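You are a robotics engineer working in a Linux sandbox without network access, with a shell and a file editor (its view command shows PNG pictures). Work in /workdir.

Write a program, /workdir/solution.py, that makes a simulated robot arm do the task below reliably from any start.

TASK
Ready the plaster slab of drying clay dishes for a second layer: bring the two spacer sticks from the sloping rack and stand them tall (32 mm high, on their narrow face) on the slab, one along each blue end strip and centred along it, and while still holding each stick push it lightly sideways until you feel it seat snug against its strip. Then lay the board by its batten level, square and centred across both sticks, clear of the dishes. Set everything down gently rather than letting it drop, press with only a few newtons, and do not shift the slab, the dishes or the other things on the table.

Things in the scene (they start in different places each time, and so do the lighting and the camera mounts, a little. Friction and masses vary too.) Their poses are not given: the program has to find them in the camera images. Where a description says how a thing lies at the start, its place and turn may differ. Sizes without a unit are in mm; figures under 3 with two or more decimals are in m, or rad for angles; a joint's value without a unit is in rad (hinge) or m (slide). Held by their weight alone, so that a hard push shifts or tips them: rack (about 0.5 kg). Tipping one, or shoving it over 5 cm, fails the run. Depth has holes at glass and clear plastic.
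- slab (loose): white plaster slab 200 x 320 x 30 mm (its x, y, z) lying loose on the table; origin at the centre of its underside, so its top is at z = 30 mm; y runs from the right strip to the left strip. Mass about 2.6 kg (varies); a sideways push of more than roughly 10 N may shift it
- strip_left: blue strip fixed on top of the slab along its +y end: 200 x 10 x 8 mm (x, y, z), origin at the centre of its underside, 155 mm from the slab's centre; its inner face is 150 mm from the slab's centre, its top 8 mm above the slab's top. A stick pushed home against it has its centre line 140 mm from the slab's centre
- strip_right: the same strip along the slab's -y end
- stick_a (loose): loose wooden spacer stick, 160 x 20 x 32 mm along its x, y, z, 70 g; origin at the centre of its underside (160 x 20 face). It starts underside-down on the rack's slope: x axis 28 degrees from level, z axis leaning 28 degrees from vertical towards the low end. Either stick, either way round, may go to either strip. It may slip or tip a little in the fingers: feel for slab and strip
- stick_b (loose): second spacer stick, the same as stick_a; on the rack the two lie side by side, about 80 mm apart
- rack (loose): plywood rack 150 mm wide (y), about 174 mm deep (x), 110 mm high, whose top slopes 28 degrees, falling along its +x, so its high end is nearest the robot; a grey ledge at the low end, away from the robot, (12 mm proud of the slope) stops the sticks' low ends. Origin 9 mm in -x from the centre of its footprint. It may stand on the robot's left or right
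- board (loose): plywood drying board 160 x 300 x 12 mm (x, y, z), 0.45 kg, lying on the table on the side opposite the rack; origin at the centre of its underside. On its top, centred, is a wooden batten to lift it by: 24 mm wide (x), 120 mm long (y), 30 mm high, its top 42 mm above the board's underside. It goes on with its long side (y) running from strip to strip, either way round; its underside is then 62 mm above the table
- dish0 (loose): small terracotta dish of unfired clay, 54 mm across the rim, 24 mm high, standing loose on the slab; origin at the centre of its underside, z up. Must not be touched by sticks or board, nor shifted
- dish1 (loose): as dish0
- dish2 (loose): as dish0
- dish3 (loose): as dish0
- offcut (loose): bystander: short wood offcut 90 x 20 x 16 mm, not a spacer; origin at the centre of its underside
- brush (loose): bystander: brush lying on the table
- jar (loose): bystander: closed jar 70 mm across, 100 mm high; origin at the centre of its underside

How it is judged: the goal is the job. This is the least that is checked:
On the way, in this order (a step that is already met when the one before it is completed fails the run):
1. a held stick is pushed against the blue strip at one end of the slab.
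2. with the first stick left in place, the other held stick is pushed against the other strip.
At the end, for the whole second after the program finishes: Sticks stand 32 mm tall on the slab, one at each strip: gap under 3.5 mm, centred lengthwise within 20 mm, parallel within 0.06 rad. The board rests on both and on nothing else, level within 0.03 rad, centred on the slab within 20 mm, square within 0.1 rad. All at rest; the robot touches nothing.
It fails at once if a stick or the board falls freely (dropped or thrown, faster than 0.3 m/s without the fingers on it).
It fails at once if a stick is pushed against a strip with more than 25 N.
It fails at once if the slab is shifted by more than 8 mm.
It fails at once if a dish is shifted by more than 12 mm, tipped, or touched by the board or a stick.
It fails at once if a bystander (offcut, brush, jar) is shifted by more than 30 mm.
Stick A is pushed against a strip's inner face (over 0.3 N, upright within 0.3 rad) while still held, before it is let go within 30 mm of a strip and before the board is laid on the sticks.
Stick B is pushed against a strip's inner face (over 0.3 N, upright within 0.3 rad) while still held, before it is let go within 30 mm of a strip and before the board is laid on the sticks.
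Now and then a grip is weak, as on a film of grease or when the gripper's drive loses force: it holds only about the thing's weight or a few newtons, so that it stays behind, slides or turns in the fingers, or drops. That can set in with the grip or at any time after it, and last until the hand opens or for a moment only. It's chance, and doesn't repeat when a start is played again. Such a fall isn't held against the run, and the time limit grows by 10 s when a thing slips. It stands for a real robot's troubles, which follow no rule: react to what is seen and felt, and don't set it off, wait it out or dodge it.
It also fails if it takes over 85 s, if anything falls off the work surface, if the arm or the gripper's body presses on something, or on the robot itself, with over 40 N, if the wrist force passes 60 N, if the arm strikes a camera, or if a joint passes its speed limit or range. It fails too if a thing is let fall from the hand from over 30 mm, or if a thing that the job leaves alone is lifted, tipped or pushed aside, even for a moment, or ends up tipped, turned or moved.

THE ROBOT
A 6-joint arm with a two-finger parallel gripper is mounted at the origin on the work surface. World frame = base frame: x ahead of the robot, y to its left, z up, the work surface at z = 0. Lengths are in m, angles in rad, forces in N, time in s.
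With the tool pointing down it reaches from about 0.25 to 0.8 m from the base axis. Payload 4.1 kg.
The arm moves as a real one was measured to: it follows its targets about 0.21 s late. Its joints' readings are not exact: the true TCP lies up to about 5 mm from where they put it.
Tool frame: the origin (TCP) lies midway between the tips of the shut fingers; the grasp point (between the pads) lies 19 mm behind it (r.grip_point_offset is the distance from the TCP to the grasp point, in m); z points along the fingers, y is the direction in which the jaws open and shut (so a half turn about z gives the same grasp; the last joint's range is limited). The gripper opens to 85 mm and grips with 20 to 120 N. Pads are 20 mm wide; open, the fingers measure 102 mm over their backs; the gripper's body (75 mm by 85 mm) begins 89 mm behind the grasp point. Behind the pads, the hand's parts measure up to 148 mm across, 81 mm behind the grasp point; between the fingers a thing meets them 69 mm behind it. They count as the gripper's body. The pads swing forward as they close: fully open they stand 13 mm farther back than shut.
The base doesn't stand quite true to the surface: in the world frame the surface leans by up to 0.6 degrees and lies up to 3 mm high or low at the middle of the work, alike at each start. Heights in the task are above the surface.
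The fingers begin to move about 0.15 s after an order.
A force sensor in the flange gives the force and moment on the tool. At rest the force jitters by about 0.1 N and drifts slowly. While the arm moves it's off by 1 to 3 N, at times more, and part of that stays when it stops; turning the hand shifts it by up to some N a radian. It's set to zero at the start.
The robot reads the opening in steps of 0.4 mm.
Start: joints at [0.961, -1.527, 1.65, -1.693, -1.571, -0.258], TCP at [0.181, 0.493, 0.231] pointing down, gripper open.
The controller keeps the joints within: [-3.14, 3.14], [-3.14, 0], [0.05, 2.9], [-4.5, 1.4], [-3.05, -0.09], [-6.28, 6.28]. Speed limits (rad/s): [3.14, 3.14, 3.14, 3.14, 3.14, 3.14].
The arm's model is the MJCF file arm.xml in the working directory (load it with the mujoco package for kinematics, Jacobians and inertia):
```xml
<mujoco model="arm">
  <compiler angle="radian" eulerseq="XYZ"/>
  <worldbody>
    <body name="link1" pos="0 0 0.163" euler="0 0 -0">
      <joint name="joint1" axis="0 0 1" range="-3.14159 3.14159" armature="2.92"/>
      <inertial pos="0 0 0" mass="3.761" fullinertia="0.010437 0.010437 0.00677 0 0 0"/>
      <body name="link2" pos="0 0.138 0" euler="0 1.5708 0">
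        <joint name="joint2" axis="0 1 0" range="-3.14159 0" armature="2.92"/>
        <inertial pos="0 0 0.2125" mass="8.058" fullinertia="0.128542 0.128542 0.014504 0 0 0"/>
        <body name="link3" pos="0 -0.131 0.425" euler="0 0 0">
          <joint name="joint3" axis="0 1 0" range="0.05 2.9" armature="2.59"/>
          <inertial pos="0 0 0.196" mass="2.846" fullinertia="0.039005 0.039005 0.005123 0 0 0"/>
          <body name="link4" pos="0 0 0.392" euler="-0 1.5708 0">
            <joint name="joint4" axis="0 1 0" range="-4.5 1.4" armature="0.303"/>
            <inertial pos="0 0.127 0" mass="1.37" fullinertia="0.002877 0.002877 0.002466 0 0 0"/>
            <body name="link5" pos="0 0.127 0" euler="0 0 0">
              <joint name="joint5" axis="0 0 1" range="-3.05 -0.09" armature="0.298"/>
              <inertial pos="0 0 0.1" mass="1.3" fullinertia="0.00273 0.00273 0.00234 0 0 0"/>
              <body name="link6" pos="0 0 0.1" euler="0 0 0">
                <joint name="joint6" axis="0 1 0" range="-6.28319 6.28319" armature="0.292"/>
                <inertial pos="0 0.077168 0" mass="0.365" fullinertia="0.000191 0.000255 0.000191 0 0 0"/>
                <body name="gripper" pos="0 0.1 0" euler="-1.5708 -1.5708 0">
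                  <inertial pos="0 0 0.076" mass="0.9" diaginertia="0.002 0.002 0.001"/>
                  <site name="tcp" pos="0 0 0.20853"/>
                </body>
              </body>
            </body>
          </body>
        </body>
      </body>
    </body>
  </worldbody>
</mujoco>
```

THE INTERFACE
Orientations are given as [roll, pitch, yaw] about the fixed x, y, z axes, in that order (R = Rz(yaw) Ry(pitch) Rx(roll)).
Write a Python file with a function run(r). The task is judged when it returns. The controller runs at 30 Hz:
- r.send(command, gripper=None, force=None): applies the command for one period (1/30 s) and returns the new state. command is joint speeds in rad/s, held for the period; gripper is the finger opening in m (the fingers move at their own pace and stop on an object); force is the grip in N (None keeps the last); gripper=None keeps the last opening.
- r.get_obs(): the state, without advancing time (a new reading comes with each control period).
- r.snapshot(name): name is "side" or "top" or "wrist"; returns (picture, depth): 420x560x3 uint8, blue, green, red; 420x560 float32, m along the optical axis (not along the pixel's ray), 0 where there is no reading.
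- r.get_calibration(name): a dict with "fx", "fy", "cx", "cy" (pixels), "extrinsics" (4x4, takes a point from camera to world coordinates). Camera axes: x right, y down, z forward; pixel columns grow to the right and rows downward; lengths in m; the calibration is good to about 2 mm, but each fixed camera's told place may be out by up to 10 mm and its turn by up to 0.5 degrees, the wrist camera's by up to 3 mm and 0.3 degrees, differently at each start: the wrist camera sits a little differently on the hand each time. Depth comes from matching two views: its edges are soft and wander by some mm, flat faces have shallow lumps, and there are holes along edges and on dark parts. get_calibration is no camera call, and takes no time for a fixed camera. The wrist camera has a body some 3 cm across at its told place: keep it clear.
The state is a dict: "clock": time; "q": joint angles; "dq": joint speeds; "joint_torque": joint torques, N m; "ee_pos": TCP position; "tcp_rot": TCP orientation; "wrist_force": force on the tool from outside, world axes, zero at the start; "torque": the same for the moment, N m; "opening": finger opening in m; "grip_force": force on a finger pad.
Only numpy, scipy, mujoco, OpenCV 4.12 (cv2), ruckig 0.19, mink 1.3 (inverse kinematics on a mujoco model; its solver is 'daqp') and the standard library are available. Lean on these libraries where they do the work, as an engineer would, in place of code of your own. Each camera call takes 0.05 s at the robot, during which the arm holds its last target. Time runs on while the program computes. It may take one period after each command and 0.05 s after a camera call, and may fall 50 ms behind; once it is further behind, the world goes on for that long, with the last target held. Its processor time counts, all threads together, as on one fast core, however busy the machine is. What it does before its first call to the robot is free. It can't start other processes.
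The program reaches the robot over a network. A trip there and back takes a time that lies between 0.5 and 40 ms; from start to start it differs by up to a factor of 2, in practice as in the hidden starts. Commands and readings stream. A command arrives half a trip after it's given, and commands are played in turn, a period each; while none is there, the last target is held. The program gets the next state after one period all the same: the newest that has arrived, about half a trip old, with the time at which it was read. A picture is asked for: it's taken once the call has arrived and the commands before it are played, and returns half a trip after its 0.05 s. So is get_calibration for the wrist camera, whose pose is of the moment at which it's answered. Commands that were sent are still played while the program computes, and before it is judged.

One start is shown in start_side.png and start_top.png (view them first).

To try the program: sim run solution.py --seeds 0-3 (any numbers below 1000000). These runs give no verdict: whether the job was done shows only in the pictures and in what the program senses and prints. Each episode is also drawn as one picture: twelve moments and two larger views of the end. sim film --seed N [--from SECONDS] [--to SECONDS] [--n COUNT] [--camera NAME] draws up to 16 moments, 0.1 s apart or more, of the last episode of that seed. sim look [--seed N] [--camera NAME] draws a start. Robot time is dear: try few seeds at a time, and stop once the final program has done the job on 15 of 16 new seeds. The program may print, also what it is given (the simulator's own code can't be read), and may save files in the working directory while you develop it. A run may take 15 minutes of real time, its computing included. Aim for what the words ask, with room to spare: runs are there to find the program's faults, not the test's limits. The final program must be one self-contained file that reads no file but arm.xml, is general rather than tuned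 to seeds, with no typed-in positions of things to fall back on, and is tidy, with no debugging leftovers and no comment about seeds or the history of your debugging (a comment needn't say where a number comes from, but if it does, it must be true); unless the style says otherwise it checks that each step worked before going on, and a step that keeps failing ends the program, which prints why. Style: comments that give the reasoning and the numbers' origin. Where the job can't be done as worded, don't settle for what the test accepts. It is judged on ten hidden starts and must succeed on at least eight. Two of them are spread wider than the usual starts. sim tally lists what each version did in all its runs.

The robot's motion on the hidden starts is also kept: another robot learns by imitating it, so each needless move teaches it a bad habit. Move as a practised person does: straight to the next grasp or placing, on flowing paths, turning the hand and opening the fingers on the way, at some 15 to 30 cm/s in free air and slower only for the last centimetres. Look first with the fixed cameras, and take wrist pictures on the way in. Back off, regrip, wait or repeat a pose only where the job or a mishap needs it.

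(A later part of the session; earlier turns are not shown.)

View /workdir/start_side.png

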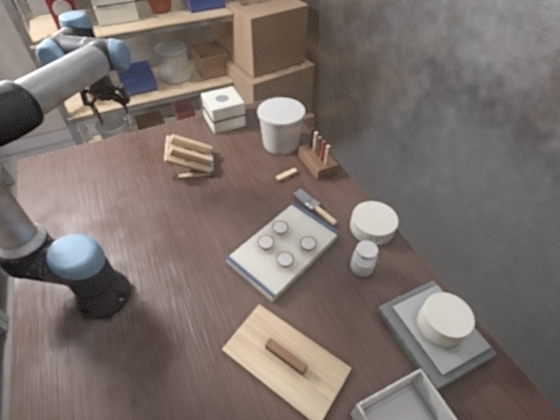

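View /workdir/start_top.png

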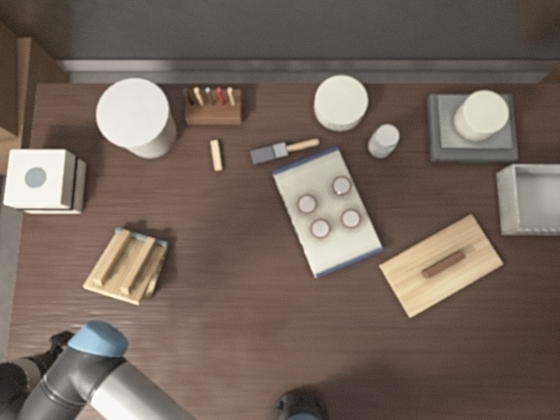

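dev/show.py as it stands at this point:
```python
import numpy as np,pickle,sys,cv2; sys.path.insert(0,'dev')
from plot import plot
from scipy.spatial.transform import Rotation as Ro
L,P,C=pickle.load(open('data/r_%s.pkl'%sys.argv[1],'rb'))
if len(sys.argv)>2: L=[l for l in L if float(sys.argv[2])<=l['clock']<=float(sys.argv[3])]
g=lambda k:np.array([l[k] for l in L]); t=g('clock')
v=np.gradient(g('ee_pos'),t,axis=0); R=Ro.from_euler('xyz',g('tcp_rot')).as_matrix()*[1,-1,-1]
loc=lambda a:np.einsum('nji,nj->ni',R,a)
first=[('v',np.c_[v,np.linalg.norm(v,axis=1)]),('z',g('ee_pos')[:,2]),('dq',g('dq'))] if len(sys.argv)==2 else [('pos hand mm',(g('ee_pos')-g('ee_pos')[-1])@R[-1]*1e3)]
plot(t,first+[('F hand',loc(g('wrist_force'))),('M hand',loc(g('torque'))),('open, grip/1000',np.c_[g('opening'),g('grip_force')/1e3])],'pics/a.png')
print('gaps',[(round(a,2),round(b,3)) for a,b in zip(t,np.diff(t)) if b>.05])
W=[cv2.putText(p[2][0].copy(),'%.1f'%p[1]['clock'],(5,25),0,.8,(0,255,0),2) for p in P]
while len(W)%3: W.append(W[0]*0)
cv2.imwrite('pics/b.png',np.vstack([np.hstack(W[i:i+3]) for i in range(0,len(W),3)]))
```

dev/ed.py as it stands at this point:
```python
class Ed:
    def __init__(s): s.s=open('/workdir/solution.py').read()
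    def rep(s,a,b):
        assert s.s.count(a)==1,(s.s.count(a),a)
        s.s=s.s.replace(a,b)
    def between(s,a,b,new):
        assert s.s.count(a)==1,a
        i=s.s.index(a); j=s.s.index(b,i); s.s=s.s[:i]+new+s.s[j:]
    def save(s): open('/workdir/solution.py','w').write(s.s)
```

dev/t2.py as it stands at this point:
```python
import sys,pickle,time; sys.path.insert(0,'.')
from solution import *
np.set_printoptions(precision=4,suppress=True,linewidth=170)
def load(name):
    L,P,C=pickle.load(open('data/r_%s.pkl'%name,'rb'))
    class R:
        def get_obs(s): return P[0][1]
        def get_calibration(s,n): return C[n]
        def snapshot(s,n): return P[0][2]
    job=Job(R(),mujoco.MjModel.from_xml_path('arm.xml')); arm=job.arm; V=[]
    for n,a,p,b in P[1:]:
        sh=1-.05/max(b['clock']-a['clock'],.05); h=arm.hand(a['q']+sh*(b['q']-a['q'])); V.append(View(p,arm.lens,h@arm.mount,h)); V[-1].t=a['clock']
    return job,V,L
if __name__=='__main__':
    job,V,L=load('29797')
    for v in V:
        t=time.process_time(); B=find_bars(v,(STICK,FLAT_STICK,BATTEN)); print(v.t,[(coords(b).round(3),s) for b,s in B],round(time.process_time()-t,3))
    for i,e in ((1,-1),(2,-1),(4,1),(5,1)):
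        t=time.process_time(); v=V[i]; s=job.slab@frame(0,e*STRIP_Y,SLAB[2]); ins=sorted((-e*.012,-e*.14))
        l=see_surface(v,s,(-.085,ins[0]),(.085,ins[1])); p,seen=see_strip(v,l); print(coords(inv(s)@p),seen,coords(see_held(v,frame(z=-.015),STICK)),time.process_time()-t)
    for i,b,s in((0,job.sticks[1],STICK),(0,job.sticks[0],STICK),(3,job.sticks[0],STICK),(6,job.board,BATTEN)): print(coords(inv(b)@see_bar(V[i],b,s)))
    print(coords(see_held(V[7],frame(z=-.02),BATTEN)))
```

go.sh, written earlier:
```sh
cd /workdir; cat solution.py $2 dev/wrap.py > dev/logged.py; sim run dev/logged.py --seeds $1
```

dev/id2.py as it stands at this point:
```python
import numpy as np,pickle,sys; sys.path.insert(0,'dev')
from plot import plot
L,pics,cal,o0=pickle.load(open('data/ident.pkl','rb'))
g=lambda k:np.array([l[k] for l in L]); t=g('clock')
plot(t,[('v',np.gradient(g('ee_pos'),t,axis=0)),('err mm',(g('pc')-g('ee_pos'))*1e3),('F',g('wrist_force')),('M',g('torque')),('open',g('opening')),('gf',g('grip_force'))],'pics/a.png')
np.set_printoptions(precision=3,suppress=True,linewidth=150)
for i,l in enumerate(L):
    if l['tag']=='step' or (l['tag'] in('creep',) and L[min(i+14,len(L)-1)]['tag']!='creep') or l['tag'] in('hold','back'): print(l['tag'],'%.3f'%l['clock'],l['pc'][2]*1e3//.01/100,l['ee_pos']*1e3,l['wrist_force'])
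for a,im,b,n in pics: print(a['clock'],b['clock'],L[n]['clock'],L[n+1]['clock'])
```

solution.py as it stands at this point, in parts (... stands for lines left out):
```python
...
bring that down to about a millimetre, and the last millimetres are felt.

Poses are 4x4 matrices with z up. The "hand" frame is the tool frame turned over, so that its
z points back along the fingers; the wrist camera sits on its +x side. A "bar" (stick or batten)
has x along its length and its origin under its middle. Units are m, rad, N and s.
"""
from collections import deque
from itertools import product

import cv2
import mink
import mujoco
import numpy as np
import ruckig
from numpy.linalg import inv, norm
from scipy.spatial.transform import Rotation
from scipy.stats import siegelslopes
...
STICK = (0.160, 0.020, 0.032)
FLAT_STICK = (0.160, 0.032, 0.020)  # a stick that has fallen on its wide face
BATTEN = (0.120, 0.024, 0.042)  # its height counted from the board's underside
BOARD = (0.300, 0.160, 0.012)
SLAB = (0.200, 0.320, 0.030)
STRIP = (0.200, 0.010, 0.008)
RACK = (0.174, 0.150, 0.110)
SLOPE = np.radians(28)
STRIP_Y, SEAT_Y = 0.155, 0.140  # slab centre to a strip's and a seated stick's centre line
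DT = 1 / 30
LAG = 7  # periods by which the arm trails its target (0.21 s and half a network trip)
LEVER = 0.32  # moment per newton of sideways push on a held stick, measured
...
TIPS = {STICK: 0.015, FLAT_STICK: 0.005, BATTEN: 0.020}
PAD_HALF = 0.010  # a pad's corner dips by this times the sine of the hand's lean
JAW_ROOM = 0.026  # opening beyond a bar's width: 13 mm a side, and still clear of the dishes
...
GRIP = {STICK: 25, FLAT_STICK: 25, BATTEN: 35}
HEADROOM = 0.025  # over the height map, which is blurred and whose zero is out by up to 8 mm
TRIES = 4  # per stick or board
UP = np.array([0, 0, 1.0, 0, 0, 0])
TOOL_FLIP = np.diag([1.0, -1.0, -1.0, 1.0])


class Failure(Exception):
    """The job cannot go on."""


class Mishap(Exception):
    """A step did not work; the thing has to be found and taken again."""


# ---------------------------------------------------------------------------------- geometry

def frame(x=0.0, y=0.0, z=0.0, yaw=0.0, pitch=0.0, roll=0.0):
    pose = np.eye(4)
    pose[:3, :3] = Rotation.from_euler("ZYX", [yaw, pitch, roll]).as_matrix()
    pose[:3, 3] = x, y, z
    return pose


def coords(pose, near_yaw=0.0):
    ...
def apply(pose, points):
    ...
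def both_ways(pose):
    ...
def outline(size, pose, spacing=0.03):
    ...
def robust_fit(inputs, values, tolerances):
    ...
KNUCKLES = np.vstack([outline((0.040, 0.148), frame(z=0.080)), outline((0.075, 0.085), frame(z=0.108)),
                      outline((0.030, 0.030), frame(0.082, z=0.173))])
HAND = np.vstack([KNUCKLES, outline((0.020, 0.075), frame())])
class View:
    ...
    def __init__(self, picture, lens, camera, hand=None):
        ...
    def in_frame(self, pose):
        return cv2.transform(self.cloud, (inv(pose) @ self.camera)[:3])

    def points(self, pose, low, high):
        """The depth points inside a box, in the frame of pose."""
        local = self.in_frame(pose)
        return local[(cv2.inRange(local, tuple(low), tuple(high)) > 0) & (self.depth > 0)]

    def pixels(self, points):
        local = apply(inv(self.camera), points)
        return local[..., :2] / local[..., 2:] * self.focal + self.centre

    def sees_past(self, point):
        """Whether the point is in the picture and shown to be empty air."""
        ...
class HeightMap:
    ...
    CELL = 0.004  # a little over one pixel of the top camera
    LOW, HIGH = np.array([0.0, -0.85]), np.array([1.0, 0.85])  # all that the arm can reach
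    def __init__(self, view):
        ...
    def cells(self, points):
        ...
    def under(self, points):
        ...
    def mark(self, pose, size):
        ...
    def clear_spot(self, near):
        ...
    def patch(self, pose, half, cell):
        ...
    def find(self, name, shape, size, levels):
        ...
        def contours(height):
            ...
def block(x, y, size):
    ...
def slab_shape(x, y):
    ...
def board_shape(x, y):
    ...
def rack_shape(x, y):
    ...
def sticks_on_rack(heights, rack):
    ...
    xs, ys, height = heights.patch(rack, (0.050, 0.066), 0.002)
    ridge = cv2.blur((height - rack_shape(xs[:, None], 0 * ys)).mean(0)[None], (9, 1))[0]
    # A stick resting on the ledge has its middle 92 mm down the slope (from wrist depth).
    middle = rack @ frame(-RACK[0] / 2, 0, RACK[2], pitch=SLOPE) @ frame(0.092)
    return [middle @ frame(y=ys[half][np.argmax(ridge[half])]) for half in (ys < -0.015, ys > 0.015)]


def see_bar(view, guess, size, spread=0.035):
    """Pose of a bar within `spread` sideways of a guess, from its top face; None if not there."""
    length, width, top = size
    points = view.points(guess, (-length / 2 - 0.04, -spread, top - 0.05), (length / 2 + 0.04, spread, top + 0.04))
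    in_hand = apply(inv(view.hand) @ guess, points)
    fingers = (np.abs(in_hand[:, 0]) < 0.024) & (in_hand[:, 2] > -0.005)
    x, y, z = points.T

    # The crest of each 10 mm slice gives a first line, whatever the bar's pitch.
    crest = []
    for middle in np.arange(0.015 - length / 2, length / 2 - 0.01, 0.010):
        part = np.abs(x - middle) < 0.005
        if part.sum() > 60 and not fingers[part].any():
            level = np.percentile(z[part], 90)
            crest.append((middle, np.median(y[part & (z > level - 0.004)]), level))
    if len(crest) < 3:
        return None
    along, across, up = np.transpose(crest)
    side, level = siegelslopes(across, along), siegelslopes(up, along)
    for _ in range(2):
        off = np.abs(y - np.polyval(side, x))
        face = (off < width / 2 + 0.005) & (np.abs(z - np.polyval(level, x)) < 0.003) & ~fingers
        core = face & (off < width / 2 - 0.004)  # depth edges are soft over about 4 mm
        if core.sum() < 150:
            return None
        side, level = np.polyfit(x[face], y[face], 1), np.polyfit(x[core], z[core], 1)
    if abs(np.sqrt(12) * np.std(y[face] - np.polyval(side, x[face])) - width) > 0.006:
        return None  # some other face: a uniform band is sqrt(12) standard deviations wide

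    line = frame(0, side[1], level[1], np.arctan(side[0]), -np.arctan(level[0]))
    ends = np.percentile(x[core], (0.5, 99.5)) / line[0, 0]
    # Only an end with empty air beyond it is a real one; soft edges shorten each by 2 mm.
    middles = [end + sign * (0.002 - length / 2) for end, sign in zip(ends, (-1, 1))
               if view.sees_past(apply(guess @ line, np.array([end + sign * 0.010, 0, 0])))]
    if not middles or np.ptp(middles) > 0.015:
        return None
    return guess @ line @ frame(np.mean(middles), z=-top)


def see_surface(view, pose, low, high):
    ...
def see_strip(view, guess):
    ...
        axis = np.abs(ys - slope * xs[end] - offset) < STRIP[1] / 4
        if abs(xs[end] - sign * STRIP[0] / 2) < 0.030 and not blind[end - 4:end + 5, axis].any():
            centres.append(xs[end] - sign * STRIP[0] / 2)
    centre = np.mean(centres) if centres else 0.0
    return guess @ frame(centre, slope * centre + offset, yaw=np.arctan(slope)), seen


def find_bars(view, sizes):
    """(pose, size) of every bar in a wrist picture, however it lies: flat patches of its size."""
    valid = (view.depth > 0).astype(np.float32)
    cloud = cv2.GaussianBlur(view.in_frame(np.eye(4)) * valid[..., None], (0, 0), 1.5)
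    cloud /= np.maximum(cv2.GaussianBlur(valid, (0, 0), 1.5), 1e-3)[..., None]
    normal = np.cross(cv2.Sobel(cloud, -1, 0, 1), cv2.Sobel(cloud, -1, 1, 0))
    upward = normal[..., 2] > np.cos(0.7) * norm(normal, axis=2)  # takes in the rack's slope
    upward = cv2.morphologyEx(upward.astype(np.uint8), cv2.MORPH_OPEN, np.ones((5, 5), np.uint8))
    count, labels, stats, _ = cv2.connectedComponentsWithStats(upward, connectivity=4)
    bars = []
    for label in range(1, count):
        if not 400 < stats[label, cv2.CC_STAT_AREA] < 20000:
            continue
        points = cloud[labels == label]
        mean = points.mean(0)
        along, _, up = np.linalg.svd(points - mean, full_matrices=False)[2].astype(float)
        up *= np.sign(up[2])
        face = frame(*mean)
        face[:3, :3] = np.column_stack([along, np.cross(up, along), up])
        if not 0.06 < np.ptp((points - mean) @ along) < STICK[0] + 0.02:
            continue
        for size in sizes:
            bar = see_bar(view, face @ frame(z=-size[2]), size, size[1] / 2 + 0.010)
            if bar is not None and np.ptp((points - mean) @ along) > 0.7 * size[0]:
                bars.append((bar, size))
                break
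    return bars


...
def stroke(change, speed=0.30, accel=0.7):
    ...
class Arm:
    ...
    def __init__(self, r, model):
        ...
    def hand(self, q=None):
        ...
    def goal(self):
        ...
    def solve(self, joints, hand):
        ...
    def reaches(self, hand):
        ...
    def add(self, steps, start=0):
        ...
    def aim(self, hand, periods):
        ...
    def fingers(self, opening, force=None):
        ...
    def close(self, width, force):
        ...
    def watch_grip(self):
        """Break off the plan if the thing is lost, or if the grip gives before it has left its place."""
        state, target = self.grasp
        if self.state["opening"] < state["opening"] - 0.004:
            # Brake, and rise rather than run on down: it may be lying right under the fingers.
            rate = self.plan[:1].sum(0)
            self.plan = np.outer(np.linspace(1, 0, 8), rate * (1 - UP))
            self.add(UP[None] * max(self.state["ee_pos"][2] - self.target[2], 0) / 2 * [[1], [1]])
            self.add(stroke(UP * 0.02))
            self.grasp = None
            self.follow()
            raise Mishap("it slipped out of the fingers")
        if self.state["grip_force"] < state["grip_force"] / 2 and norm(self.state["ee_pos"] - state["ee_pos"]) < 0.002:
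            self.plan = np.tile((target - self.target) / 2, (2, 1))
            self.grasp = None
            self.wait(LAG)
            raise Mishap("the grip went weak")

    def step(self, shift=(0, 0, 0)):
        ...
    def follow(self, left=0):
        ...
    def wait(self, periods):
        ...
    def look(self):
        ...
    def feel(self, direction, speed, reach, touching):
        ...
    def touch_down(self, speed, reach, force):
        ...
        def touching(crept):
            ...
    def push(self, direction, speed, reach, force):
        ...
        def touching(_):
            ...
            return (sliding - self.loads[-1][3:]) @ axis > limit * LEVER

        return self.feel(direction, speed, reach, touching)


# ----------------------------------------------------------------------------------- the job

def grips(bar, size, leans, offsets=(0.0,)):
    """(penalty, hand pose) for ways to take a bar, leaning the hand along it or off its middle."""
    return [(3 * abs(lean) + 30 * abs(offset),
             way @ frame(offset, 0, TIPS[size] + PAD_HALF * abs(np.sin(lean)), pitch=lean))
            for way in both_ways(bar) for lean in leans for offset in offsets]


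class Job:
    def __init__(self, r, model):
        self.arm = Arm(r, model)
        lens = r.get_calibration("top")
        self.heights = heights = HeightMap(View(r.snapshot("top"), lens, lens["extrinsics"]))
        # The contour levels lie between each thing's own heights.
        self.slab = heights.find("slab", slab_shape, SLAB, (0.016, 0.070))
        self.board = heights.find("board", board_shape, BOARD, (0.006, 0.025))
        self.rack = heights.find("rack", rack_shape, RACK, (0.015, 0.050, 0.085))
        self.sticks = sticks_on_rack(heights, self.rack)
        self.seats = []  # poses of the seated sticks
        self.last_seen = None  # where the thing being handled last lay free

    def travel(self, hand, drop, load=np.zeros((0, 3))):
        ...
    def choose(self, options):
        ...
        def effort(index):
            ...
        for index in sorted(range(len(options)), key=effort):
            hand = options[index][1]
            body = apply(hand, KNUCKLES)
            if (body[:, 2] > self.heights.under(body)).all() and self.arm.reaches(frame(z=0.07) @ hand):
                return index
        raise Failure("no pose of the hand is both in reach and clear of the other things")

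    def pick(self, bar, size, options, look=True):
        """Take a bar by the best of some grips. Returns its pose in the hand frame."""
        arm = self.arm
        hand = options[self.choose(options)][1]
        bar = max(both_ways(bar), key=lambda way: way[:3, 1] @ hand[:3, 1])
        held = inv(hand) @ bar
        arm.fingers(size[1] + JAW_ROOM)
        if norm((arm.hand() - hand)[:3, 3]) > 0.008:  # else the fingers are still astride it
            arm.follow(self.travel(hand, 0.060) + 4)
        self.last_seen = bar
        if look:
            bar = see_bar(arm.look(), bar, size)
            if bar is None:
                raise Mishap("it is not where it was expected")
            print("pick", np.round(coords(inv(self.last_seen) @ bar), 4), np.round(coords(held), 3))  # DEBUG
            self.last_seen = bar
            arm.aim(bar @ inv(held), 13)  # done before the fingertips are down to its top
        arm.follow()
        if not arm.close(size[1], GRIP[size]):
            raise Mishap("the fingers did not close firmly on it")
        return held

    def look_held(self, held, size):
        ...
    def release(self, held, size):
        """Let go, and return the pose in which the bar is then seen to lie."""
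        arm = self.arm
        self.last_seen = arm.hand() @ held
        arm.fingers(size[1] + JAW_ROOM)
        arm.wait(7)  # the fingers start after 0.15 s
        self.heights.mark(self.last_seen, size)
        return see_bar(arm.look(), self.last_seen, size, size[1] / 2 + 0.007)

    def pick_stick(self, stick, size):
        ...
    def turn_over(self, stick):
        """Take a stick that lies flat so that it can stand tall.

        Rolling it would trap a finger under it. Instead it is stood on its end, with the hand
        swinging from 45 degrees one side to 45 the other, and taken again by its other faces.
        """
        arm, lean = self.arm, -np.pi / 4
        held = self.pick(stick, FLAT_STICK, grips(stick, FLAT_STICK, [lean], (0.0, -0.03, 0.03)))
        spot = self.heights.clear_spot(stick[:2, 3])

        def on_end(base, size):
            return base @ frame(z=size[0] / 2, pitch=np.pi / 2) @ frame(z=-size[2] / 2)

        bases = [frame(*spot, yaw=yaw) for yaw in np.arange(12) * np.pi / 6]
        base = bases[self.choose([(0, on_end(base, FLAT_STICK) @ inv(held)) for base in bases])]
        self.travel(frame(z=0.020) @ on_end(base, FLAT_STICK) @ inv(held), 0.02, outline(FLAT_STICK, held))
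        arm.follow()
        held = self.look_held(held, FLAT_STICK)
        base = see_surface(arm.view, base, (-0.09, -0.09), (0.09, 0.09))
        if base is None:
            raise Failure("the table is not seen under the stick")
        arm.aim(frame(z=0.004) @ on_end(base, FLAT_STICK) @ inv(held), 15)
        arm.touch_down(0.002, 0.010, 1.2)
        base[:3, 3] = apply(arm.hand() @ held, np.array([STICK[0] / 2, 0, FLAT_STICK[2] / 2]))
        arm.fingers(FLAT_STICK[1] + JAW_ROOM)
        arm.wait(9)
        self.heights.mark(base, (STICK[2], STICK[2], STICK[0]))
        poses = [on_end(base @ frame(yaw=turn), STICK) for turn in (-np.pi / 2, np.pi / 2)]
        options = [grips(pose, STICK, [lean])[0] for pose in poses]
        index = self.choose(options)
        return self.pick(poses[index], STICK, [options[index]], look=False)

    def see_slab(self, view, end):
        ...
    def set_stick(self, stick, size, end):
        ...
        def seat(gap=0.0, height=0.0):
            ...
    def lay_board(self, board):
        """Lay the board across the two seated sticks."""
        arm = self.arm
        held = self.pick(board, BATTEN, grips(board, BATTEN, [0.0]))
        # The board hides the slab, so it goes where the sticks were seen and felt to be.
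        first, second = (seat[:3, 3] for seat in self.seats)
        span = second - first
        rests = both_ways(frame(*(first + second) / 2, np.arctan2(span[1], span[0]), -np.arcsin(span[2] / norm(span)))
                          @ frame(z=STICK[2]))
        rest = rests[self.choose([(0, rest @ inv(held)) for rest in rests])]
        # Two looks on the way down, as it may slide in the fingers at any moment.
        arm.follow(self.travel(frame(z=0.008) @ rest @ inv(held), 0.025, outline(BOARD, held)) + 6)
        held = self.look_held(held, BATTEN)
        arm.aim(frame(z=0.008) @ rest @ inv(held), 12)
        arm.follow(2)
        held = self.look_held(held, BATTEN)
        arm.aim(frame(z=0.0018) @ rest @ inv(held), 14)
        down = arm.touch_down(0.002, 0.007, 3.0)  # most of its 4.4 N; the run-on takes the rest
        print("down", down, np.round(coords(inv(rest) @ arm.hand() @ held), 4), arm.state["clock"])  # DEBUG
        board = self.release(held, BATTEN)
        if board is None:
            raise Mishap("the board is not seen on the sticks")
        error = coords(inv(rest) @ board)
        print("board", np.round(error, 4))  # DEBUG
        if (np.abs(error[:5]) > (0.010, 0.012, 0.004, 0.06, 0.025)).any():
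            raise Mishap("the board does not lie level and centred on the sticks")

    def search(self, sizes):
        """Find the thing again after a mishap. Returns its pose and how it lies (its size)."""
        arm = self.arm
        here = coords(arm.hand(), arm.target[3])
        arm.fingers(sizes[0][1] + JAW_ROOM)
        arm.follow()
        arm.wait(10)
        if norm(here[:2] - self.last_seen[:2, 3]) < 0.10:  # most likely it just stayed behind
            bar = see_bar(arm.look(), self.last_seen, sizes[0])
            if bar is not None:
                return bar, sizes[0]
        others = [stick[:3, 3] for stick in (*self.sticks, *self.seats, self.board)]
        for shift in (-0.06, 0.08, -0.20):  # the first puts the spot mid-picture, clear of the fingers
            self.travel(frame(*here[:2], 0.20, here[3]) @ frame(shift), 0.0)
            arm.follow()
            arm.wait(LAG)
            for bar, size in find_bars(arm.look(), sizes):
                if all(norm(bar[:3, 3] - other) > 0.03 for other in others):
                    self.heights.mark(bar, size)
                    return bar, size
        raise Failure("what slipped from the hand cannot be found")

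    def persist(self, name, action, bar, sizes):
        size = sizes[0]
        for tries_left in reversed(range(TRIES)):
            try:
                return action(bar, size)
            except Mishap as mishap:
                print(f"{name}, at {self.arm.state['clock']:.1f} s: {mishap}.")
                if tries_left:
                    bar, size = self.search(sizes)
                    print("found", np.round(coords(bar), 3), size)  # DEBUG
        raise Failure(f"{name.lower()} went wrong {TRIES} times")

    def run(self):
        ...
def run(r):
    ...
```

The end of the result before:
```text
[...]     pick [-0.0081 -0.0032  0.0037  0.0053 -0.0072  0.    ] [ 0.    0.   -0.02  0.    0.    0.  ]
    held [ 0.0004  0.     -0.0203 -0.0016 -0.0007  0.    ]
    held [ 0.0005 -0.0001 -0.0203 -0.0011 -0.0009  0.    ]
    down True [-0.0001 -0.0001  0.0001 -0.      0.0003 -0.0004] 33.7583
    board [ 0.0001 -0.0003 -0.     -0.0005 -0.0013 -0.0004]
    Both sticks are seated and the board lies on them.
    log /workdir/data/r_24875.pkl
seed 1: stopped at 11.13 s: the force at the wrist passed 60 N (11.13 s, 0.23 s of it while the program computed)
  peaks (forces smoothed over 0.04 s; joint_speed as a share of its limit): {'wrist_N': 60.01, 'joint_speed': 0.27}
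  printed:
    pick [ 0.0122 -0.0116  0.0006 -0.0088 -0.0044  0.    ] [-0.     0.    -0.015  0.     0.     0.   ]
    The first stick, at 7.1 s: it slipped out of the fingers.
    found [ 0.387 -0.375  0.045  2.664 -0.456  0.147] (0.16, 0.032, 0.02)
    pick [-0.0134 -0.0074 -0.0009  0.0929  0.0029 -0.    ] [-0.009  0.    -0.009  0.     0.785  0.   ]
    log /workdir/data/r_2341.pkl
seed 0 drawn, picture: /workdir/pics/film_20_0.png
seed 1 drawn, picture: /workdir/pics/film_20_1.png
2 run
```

```bash
cd /workdir; python dev/show.py 2341; sim film --seed 1 --from 6.4 --to 11.1 --n 12 --camera side
```

View /workdir/pics/b.png

View /workdir/pics/film_20_1.png

```text
gaps [(np.float64(3.77), np.float64(0.117)), (np.float64(8.82), np.float64(0.167)), (np.float64(10.32), np.float64(0.117))]
picture: /workdir/pics/part_0_1.png
```

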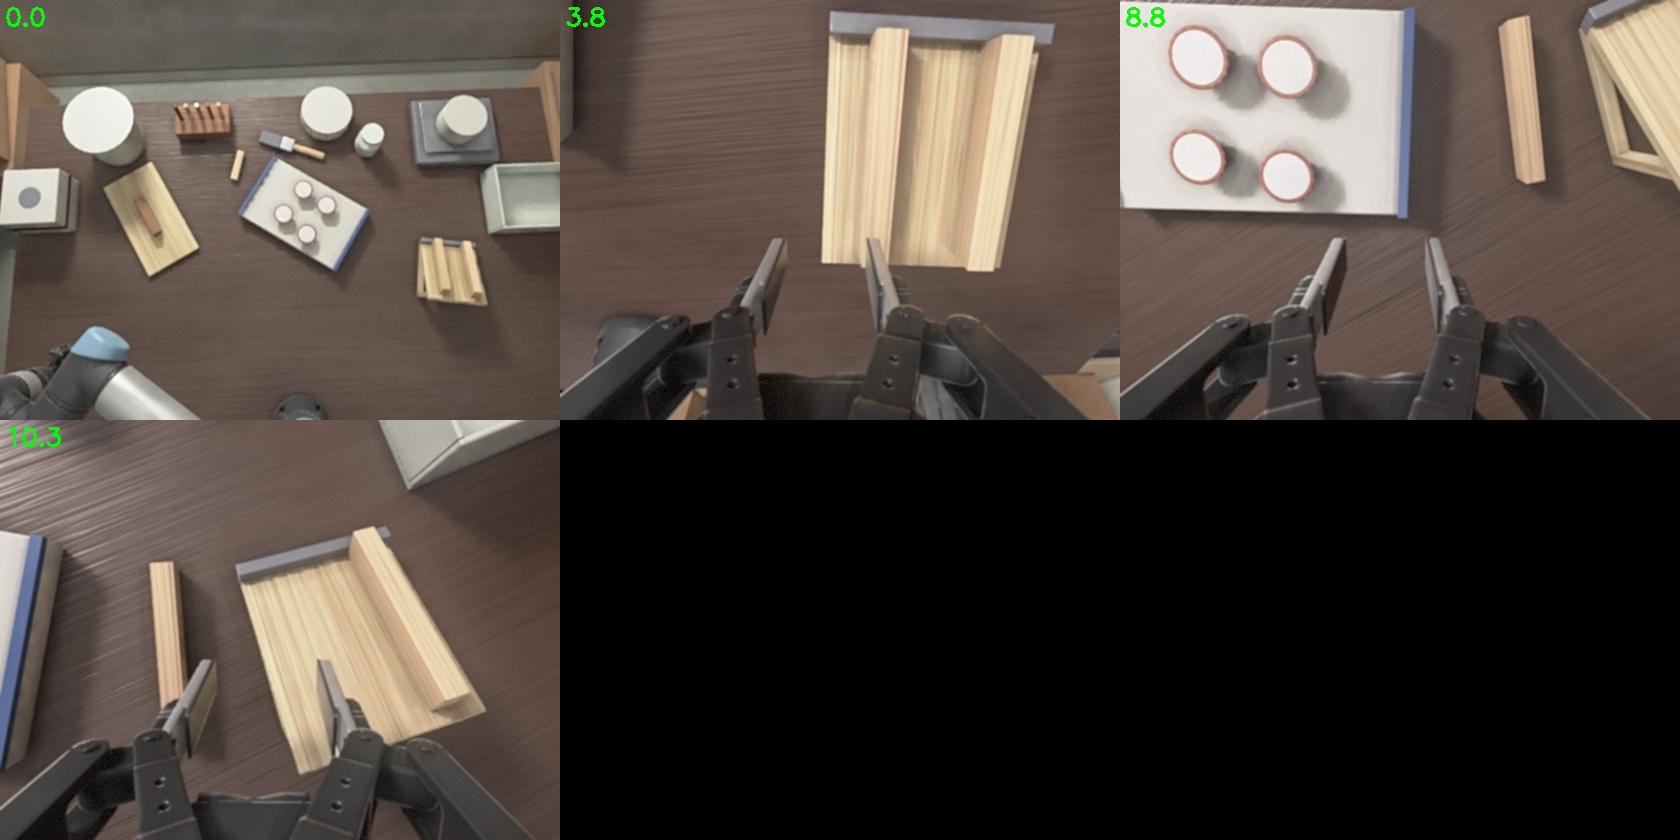

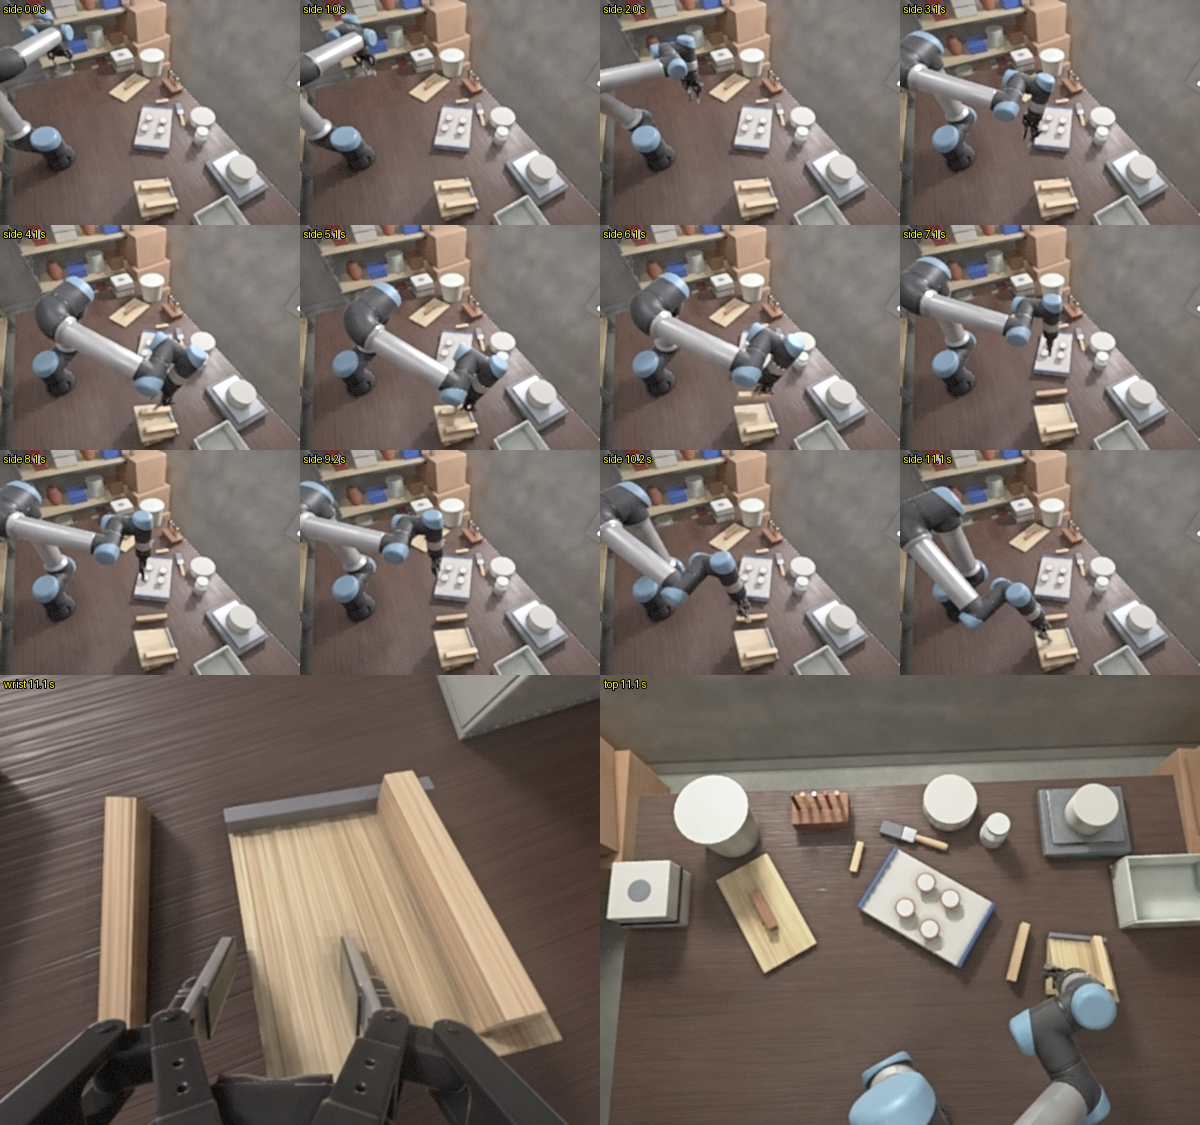

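```bash
cd /workdir; cp data/r_2341.pkl data/r_dropA.pkl; cp data/r_24875.pkl data/r_dropB.pkl; python - <<'E'
import sys; sys.path.insert(0,'dev')
from ed import Ed
e=Ed()
e.rep('''    """A step did not work; the thing has to be found and taken again."""
''','''    """A step did not work; the thing has to be found and taken again."""

    def __init__(self, reason, where=None):
        super().__init__(reason)
        self.where = where  # set if it left the hand on the way
''')
e.rep('''raise Mishap("it slipped out of the fingers")''','''raise Mishap("it slipped out of the fingers", where)''')
e.rep('''            rate = self.plan[:1].sum(0)
            self.plan = np.outer(np.linspace(1, 0, 8), rate * (1 - UP))
            self.add(UP[None] * max(self.state["ee_pos"][2] - self.target[2], 0) / 2 * [[1], [1]])
''','''            where = self.state["ee_pos"]
            self.plan = np.outer(np.linspace(1, 0, 8), self.plan[:1].sum(0) * (1 - UP))
            self.add(np.tile(UP * max(where[2] - self.target[2], 0) / 3, (3, 1)))
''')
e.between("def see_bar(","    in_hand =",'''def see_bar(view, guess, size, spread=0.035, ends_needed=1):
    """Pose of a bar within `spread` sideways of a guess, from its top face; None if not there."""
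    length, width, top = size
    points = view.points(guess, (-length / 2 - 0.04, -0.06, top - 0.05), (length / 2 + 0.04, 0.06, top + 0.04))
''')
e.rep("        part = np.abs(x - middle) < 0.005\n","        part = (np.abs(x - middle) < 0.005) & (np.abs(y) < spread)\n")
e.between("        face = (off < width","        core = face",'''        level_with = (np.abs(z - np.polyval(level, x)) < 0.003) & ~fingers
        face = level_with & (off < width / 2 + 0.005)
''')
e.between("    if abs(np.sqrt(12)","    line = frame(",'''    # It must be as wide as the bar (a uniform band is sqrt(12) standard deviations wide) and
    # stand proud, with little beside it at its own level.
    if (abs(np.sqrt(12) * np.std(y[face] - np.polyval(side, x[face])) - width) > 0.006
            or (level_with & (off < width / 2 + 0.015)).sum() > 1.2 * face.sum()):
        return None

''')
e.rep("    if not middles or np.ptp","    if len(middles) < ends_needed or np.ptp")
e.between("def find_bars(","# ------",'''def find_bars(view, sizes):
    """(pose, size) of every whole bar in a picture, however it lies: flat patches of its size."""
    cloud, upward = view.tops
    count, labels, stats, _ = cv2.connectedComponentsWithStats(upward.astype(np.uint8), connectivity=4)
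    bars = []
    for label in range(1, count):
        if not 300 < stats[label, cv2.CC_STAT_AREA] < 20000:
            continue
        points = cloud[labels == label].astype(float)
        along, _, up = np.linalg.svd(points - points.mean(0), full_matrices=False)[2]
        up *= np.sign(up[2])
        face = frame(*points.mean(0))
        face[:3, :3] = np.column_stack([along, np.cross(up, along), up])
        length, width, _ = np.ptp(apply(inv(face), points), axis=0)
        for size in sizes:
            if abs(length - size[0]) < 0.025 and width < size[1] + 0.008:
                bar = see_bar(view, face @ frame(z=-size[2]), size, size[1] / 2 + 0.010, ends_needed=2)
                if bar is not None:
                    bars.append((bar, size))
                    break
    return bars


''')
e.rep('''    def pixels(self, points):''','''    @cached_property
    def tops(self):
        """The smoothed cloud in the world frame, and where it faces upward (the rack's slope does)."""
        valid = (self.depth > 0).astype(np.float32)
        cloud = cv2.GaussianBlur(self.in_frame(np.eye(4)) * valid[..., None], (0, 0), 1.5)
        cloud /= np.maximum(cv2.GaussianBlur(valid, (0, 0), 1.5), 1e-3)[..., None]
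        normal = np.cross(cv2.Sobel(cloud, -1, 0, 1), cv2.Sobel(cloud, -1, 1, 0))
        upward = (normal[..., 2] > np.cos(0.75) * norm(normal, axis=2)).astype(np.uint8)
        return cloud, cv2.morphologyEx(upward, cv2.MORPH_OPEN, np.ones((4, 4), np.uint8)) > 0

    def pixels(self, points):''')
e.rep("from itertools","from functools import cached_property\nfrom itertools")
e.between("def grips(","class Job",'''def grips(bar, size, leans, offsets=(0.0, -0.025, 0.025, -0.045, 0.045)):
    """(penalty, hand pose) for ways to take a bar; square to it and in its middle is best."""
    return [(3 * abs(lean) + 100 * abs(offset),
             way @ frame(offset, 0, TIPS[size] + PAD_HALF * abs(np.sin(lean)), pitch=lean))
            for way in both_ways(bar) for lean in leans for offset in offsets]


''')
e.rep("grips(stick, FLAT_STICK, [lean], (0.0, -0.03, 0.03))","grips(stick, FLAT_STICK, [lean])")
e.rep("grips(board, BATTEN, [0.0])","grips(board, BATTEN, [0.0], [0.0])")
e.rep("        self.last_seen = None  # where the thing being handled last lay free\n","        self.last_seen = None  # where the thing being handled last lay free\n        self.around = np.zeros((0, 3))  # points on whatever a fallen thing has come to lie beside\n")
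e.rep('''        hand = options[self.choose(options)][1]
''','''        if len(self.around):
            options = [option for option in options if self.fingers_fit(option[1], size)]
        hand = options[self.choose(options)][1]
''')
e.rep('''    def pick(self, bar''','''    def fingers_fit(self, hand, size):
        """Whether the open fingers (9 mm thick) can come straight down to this pose."""
        x, y, z = apply(inv(hand), self.around).T
        return np.sum((np.abs(x) < 0.020) & (np.abs(y) < (size[1] + JAW_ROOM) / 2 + 0.011)
                      & (z > -0.002) & (z < 0.060)) < 5

    def pick(self, bar''')
e.rep('''        self.heights.mark(self.last_seen, size)
        return see_bar''','''        self.heights.mark(self.last_seen, size)
        self.around = self.around[:0]
        return see_bar''')
e.between("    def search(","    def persist",'''    def search(self, sizes, where):
        """Find the thing again after a mishap. Returns its pose and how it lies (its size)."""
        arm = self.arm
        arm.fingers(sizes[0][1] + JAW_ROOM)
        arm.follow()
        arm.wait(10)
        where = self.last_seen[:3, 3] if where is None else where
        if norm(where[:2] - self.last_seen[:2, 3]) < 0.04:  # most likely it just stayed behind
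            arm.look()
            for size in sizes:
                bar = see_bar(arm.view, self.last_seen, size)
                if bar is not None:
                    return bar, size
        others = [stick[:3, 3] for stick in self.sticks + self.seats]
        for shift in (-0.04, 0.10, -0.18):  # the first puts the spot mid-picture, clear of the fingers
            self.travel(frame(*where[:2], 0.22, arm.goal()[3]) @ frame(shift), 0.0)
            arm.follow()
            for bar, size in find_bars(arm.look(), sizes):
                if all(norm(bar[:3, 3] - other) > 0.025 for other in others):
                    cloud, upward = arm.view.tops
                    x, y, _ = np.abs(apply(inv(bar), cloud[upward])).T
                    self.around = cloud[upward][(y > size[1] / 2 + 0.004) & (y < 0.05) & (x < 0.12)]
                    self.heights.mark(bar, size)
                    return bar, size
        raise Failure("what slipped from the hand cannot be found")

''')
e.rep("self.search(sizes)","self.search(sizes, mishap.where)")
e.save()
E
cat > dev/t5.py <<'E'
import sys; sys.path.insert(0,'dev')
from t2 import *
for n in sys.argv[1:]:
  job,V,L=load(n); print(n)
  for v in V:
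    t=time.process_time(); B=find_bars(v,(STICK,FLAT_STICK,BATTEN)); print(' ',v.t,[(coords(b).round(3),s[1]) for b,s in B],round(time.process_time()-t,3))
E
python dev/t5.py dropA dropB 17233
```

```text
dropA
  3.7667 [] 0.054
  8.8167 [(array([ 0.439, -0.278,  0.001,  2.803,  0.008, -0.077]), 0.02)] 0.07
  10.3167 [(array([ 0.379, -0.471,  0.063,  3.   , -0.482, -0.021]), 0.02)] 0.088
dropB
  3.9583 [] 0.037
  9.0 [] 0.088
  9.975 [(array([ 0.506, -0.318,  0.002, -3.106,  0.007, -0.045]), 0.02)] 0.143
  12.35 [] 0.069
  12.9583 [] 0.087
  16.5333 [] 0.083
  18.4083 [] 0.077
  22.2917 [] 0.109
  22.8333 [] 0.068
  26.3417 [] 0.061
  28.2583 [(array([ 0.574,  0.32 ,  0.004,  3.106,  0.007, -0.027]), 0.024)] 0.046
  31.7 [] 0.051
  32.2083 [] 0.057
  33.9917 [] 0.048
17233
  3.6417 [] 0.027
  6.5583 [] 0.059
  7.1083 [] 0.055
  11.1583 [] 0.054
  13.1417 [] 0.048
  16.7917 [] 0.073
  17.3417 [] 0.056
  21.1917 [] 0.054
  23.2417 [(array([ 0.509,  0.407,  0.004,  3.052,  0.01 , -0.022]), 0.024)] 0.037
  26.7917 [(array([ 0.51 , -0.002,  0.097,  2.189, -0.001, -0.007]), 0.024)] 0.04
  29.3083 [] 0.042
  29.9 [] 0.041
  31.7167 [(array([ 0.512, -0.016,  0.066,  2.166,  0.005, -0.04 ]), 0.024)] 0.043
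  32.5 [(array([ 0.512, -0.017,  0.065,  2.174,  0.002, -0.029]), 0.024)] 0.044
  33.9167 [] 0.04
  34.9667 [(array([ 0.498, -0.027,  0.065,  2.16 ,  0.003, -0.014]), 0.024)] 0.05
  36.7167 [(array([ 0.496, -0.027,  0.066,  2.159,  0.003, -0.018]), 0.024)] 0.046
  37.55 [(array([ 0.497, -0.027,  0.065,  2.167,  0.003, -0.026]), 0.024)] 0.061
  39.7 [(array([ 0.504, -0.023,  0.138,  2.16 ,  0.001, -0.013]), 0.024)] 0.044
  42.55 [(array([ 0.512, -0.017,  0.065,  2.16 ,  0.002, -0.018]), 0.024)] 0.041
```

```bash
cd /workdir; cat > dev/t6.py <<'E'
import sys; sys.path.insert(0,'dev')
from t2 import *
import solution,inspect
src=inspect.getsource(find_bars).replace("        for size in sizes:","        if .1<length<.25 and width<.06: print('  patch',round(length,3),round(width,3),coords(face))\n        for size in sizes:"); exec(src,solution.__dict__)
src=inspect.getsource(see_bar).replace("    if (abs(np.sqrt(12)","    print('   w',np.sqrt(12) * np.std(y[face] - np.polyval(side, x[face])),(level_with & (off < width / 2 + 0.015)).sum()/face.sum(),len(crest))\n    if (abs(np.sqrt(12)").replace("    if len(middles)","    print('   ',ends,middles)\n    if len(middles)"); exec(src,solution.__dict__)
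ims=[]
for a in sys.argv[1:]:
    n,i=a.split(':'); job,V,L=load(n); v=V[int(i)]; print(a); solution.find_bars(v,(STICK,FLAT_STICK))
    im=v.image.copy(); im[v.tops[1]]//=2; im[...,1][v.tops[1]]+=100; ims.append(im)
cv2.imwrite('pics/a.png',np.hstack(ims))
E
python dev/t6.py dropA:0 dropB:0 dropB:1
```

View /workdir/pics/a.png

```text
dropA:0
  patch 0.133 0.017 [ 0.4204 -0.3989  0.0825  3.     -0.4834 -0.0237]
dropB:0
dropB:1
  patch 0.152 0.017 [ 0.5134 -0.3207  0.033  -3.1028  0.0083 -0.1257]
   w 0.017626014376511547 1.0032065964269354 14
    [-0.0704  0.0817] [np.float64(0.00757004280933575)]
   w 0.0180246516043701 1.0027075812274369 14
  patch 0.1 0.008 [ 0.5333 -0.446   0.0347 -1.6522  0.0018  0.0217]
```

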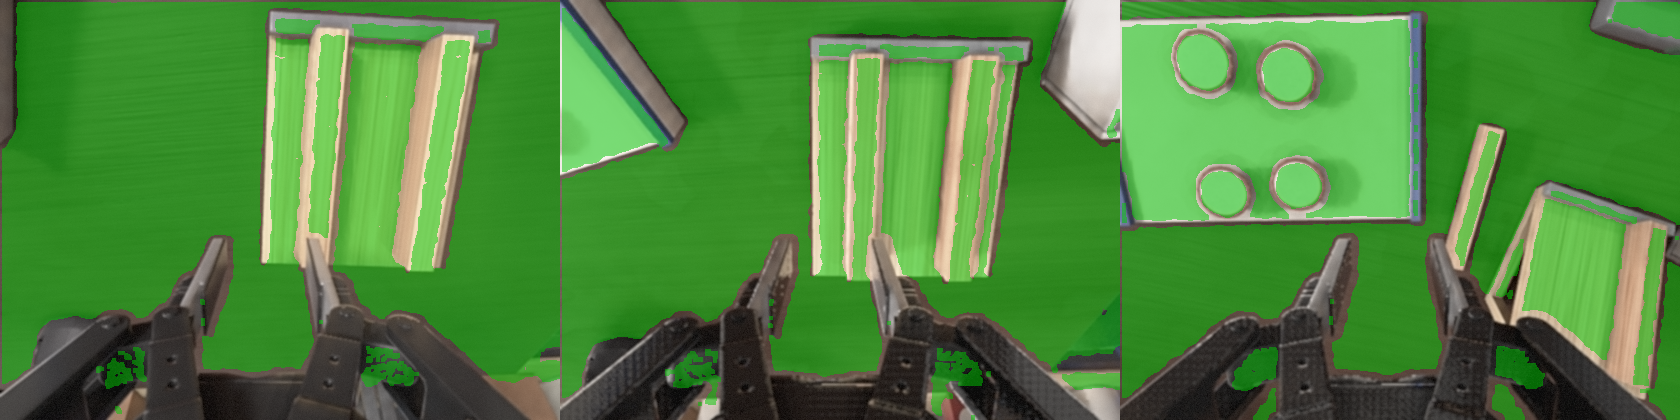

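```bash
cd /workdir; python - <<'E'
import sys; sys.path.insert(0,'dev')
from ed import Ed
e=Ed()
e.rep('''        upward = (normal[..., 2] > np.cos(0.75) * norm(normal, axis=2)).astype(np.uint8)
''','''        normal /= np.maximum(norm(normal, axis=2, keepdims=True), 1e-12)
        sight = self.camera[:3, 3].astype(np.float32) - cloud
        # Soft edges hang false faces along the line of sight; real ones face the camera.
        facing = (normal * sight).sum(2) > 0.4 * norm(sight, axis=2)
        upward = (facing & (normal[..., 2] > np.cos(0.75))).astype(np.uint8)
''')
e.rep("spread=0.035, ends_needed=1)","spread=0.035)")
e.rep("    if len(middles) < ends_needed or np.ptp","    if not middles or np.ptp")
e.between("        length, width, _ = np.ptp","                if bar is not None:\n                    bars",'''        length, width, _ = np.ptp(apply(inv(face), points), axis=0)
        if abs(coords(face)[5]) < 0.2:  # so narrow a face gives its roll only to about 0.1 rad
            face = frame(*coords(face)[:5])
        for size in sizes:
            if -0.022 < length - size[0] < 0.012 and width < size[1] + 0.008:
                bar = see_bar(view, face @ frame(z=-size[2]), size, size[1] / 2 + 0.010)
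''')
e.save()
E
python dev/t5.py dropA dropB | head -12
cat > dev/inj.sh <<'E'
cd /workdir; (echo "_K,_DELAY=$1,$2"; cat dev/inj_tpl.py) > dev/inj.py; sh dev/go.sh $3 dev/inj.py | grep -v -E '^    (held|strip)'
E
sh dev/inj.sh 2 1.2 8-10
```

```text
dropA
  3.7667 [(array([ 0.392, -0.394,  0.062,  2.998, -0.484,  0.   ]), 0.02), (array([ 0.381, -0.471,  0.061,  2.993, -0.484, -0.   ]), 0.02)] 0.085
  8.8167 [(array([ 0.439, -0.28 ,  0.001,  2.803,  0.008, -0.   ]), 0.02)] 0.082
  10.3167 [(array([ 0.379, -0.472,  0.063,  3.   , -0.482, -0.   ]), 0.02), (array([ 0.454, -0.29 , -0.01 ,  2.802,  0.005, -0.   ]), 0.024)] 0.117
dropB
  3.9583 [(array([ 0.456, -0.422,  0.063,  3.053, -0.482, -0.001]), 0.02), (array([ 0.456, -0.422,  0.063,  3.053, -0.482,  0.006]), 0.02), (array([ 0.45 , -0.496,  0.062,  3.06 , -0.482,  0.001]), 0.02)] 0.138
  9.0 [(array([ 0.506, -0.32 ,  0.001, -3.103,  0.006,  0.   ]), 0.02), (array([ 0.451, -0.496,  0.063,  3.06 , -0.484, -0.001]), 0.02)] 0.09
  9.975 [(array([ 0.506, -0.32 ,  0.001, -3.106,  0.007,  0.   ]), 0.02)] 0.118
  12.35 [(array([ 0.541, -0.257,  0.095, -2.971,  0.007, -0.   ]), 0.02)] 0.082
  12.9583 [(array([ 0.562, -0.216,  0.059, -2.884,  0.006, -0.   ]), 0.02)] 0.072
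  16.5333 [(array([ 0.567, -0.224,  0.032, -2.885,  0.006, -0.   ]), 0.02)] 0.068
  18.4083 [(array([ 0.449, -0.498,  0.062,  3.057, -0.484,  0.   ]), 0.02)] 0.093
seed 8: ran (17.21 s, 0.34 s of it while the program computed)
  peaks (forces smoothed over 0.04 s; joint_speed as a share of its limit): {'wrist_N': 4.01, 'joint_speed': 0.44}
  printed:
    pick [ 0.0064  0.0036  0.0006  0.0115 -0.0056 -0.    ] [-0.     0.    -0.015  0.     0.    -0.   ]
    down True [-0.     -0.003  -0.0001  0.      0.     -0.    ] 7.3083
    side True [ 0.     -0.0001 -0.0001 -0.0001 -0.0001 -0.0007] 8.7083
    stick [-0.     -0.0006  0.      0.0026  0.0007 -0.0007]
    pick [ 0.0056  0.0001  0.001   0.0398 -0.0076 -0.    ] [-0.     0.    -0.015  0.     0.    -0.   ]
    The second stick, at 14.2 s: it slipped out of the fingers.
    found [ 5.580e-01  2.240e-01  3.000e-03  3.107e+00  6.000e-03 -0.000e+00] (0.16, 0.032, 0.02)
    Stopped: no pose of the hand is both in reach and clear of the other things.
    log /workdir/data/r_36286.pkl
seed 9: ran (18.19 s, 0.25 s of it while the program computed)
  peaks (forces smoothed over 0.04 s; joint_speed as a share of its limit): {'wrist_N': 3.82, 'joint_speed': 0.3}
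  printed:
    pick [-0.0075 -0.0056 -0.0075  0.0194 -0.0137 -0.    ] [ 0.     0.    -0.015  0.     0.     0.   ]
    down True [-0.     -0.003  -0.0002  0.     -0.0001  0.    ] 7.8333
    side True [ 0.     -0.0004 -0.0001 -0.0003 -0.0001 -0.0007] 9.1667
    stick [ 0.0004 -0.0007 -0.0001 -0.0005 -0.0004 -0.0007]
    pick [-0.0079 -0.004  -0.0073  0.02   -0.0138  0.    ] [-0.002  0.    -0.016  0.     0.122 -0.   ]
    The second stick, at 15.2 s: it slipped out of the fingers.
    found [ 5.390e-01  3.170e-01  2.000e-03 -2.854e+00  1.400e-02  0.000e+00] (0.16, 0.032, 0.02)
    Stopped: no pose of the hand is both in reach and clear of the other things.
    log /workdir/data/r_17286.pkl
seed 10: stopped at 19.59 s: the force at the wrist passed 60 N (19.59 s, 0.22 s of it while the program computed)
  peaks (forces smoothed over 0.04 s; joint_speed as a share of its limit): {'wrist_N': 60.22, 'joint_speed': 0.36}
  printed:
    pick [ 0.0056  0.0041 -0.0019 -0.0182 -0.0082  0.    ] [ 0.    -0.    -0.015  0.     0.     0.   ]
    down True [-0.      0.003  -0.0004 -0.      0.     -0.    ] 8.9917
    side True [ 0.     -0.0003 -0.0004  0.0002 -0.0002  0.0007] 10.5583
    stick [-0.0001  0.0004 -0.0005 -0.0042  0.0002  0.0007]
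    pick [ 0.0055  0.0036 -0.0026 -0.0287 -0.0094  0.    ] [-0.     0.    -0.015  0.     0.     0.   ]
    The second stick, at 15.8 s: it slipped out of the fingers.
    found [ 0.756 -0.053 -0.009 -1.884  0.016  0.   ] (0.16, 0.02, 0.032)
    The second stick, at 19.0 s: it is not where it was expected.
    log /workdir/data/r_41478.pkl
seed 8 drawn, picture: /workdir/pics/film_23_8.png
seed 9 drawn, picture: /workdir/pics/film_23_9.png
seed 10 drawn, picture: /workdir/pics/film_23_10.png
3 run
```

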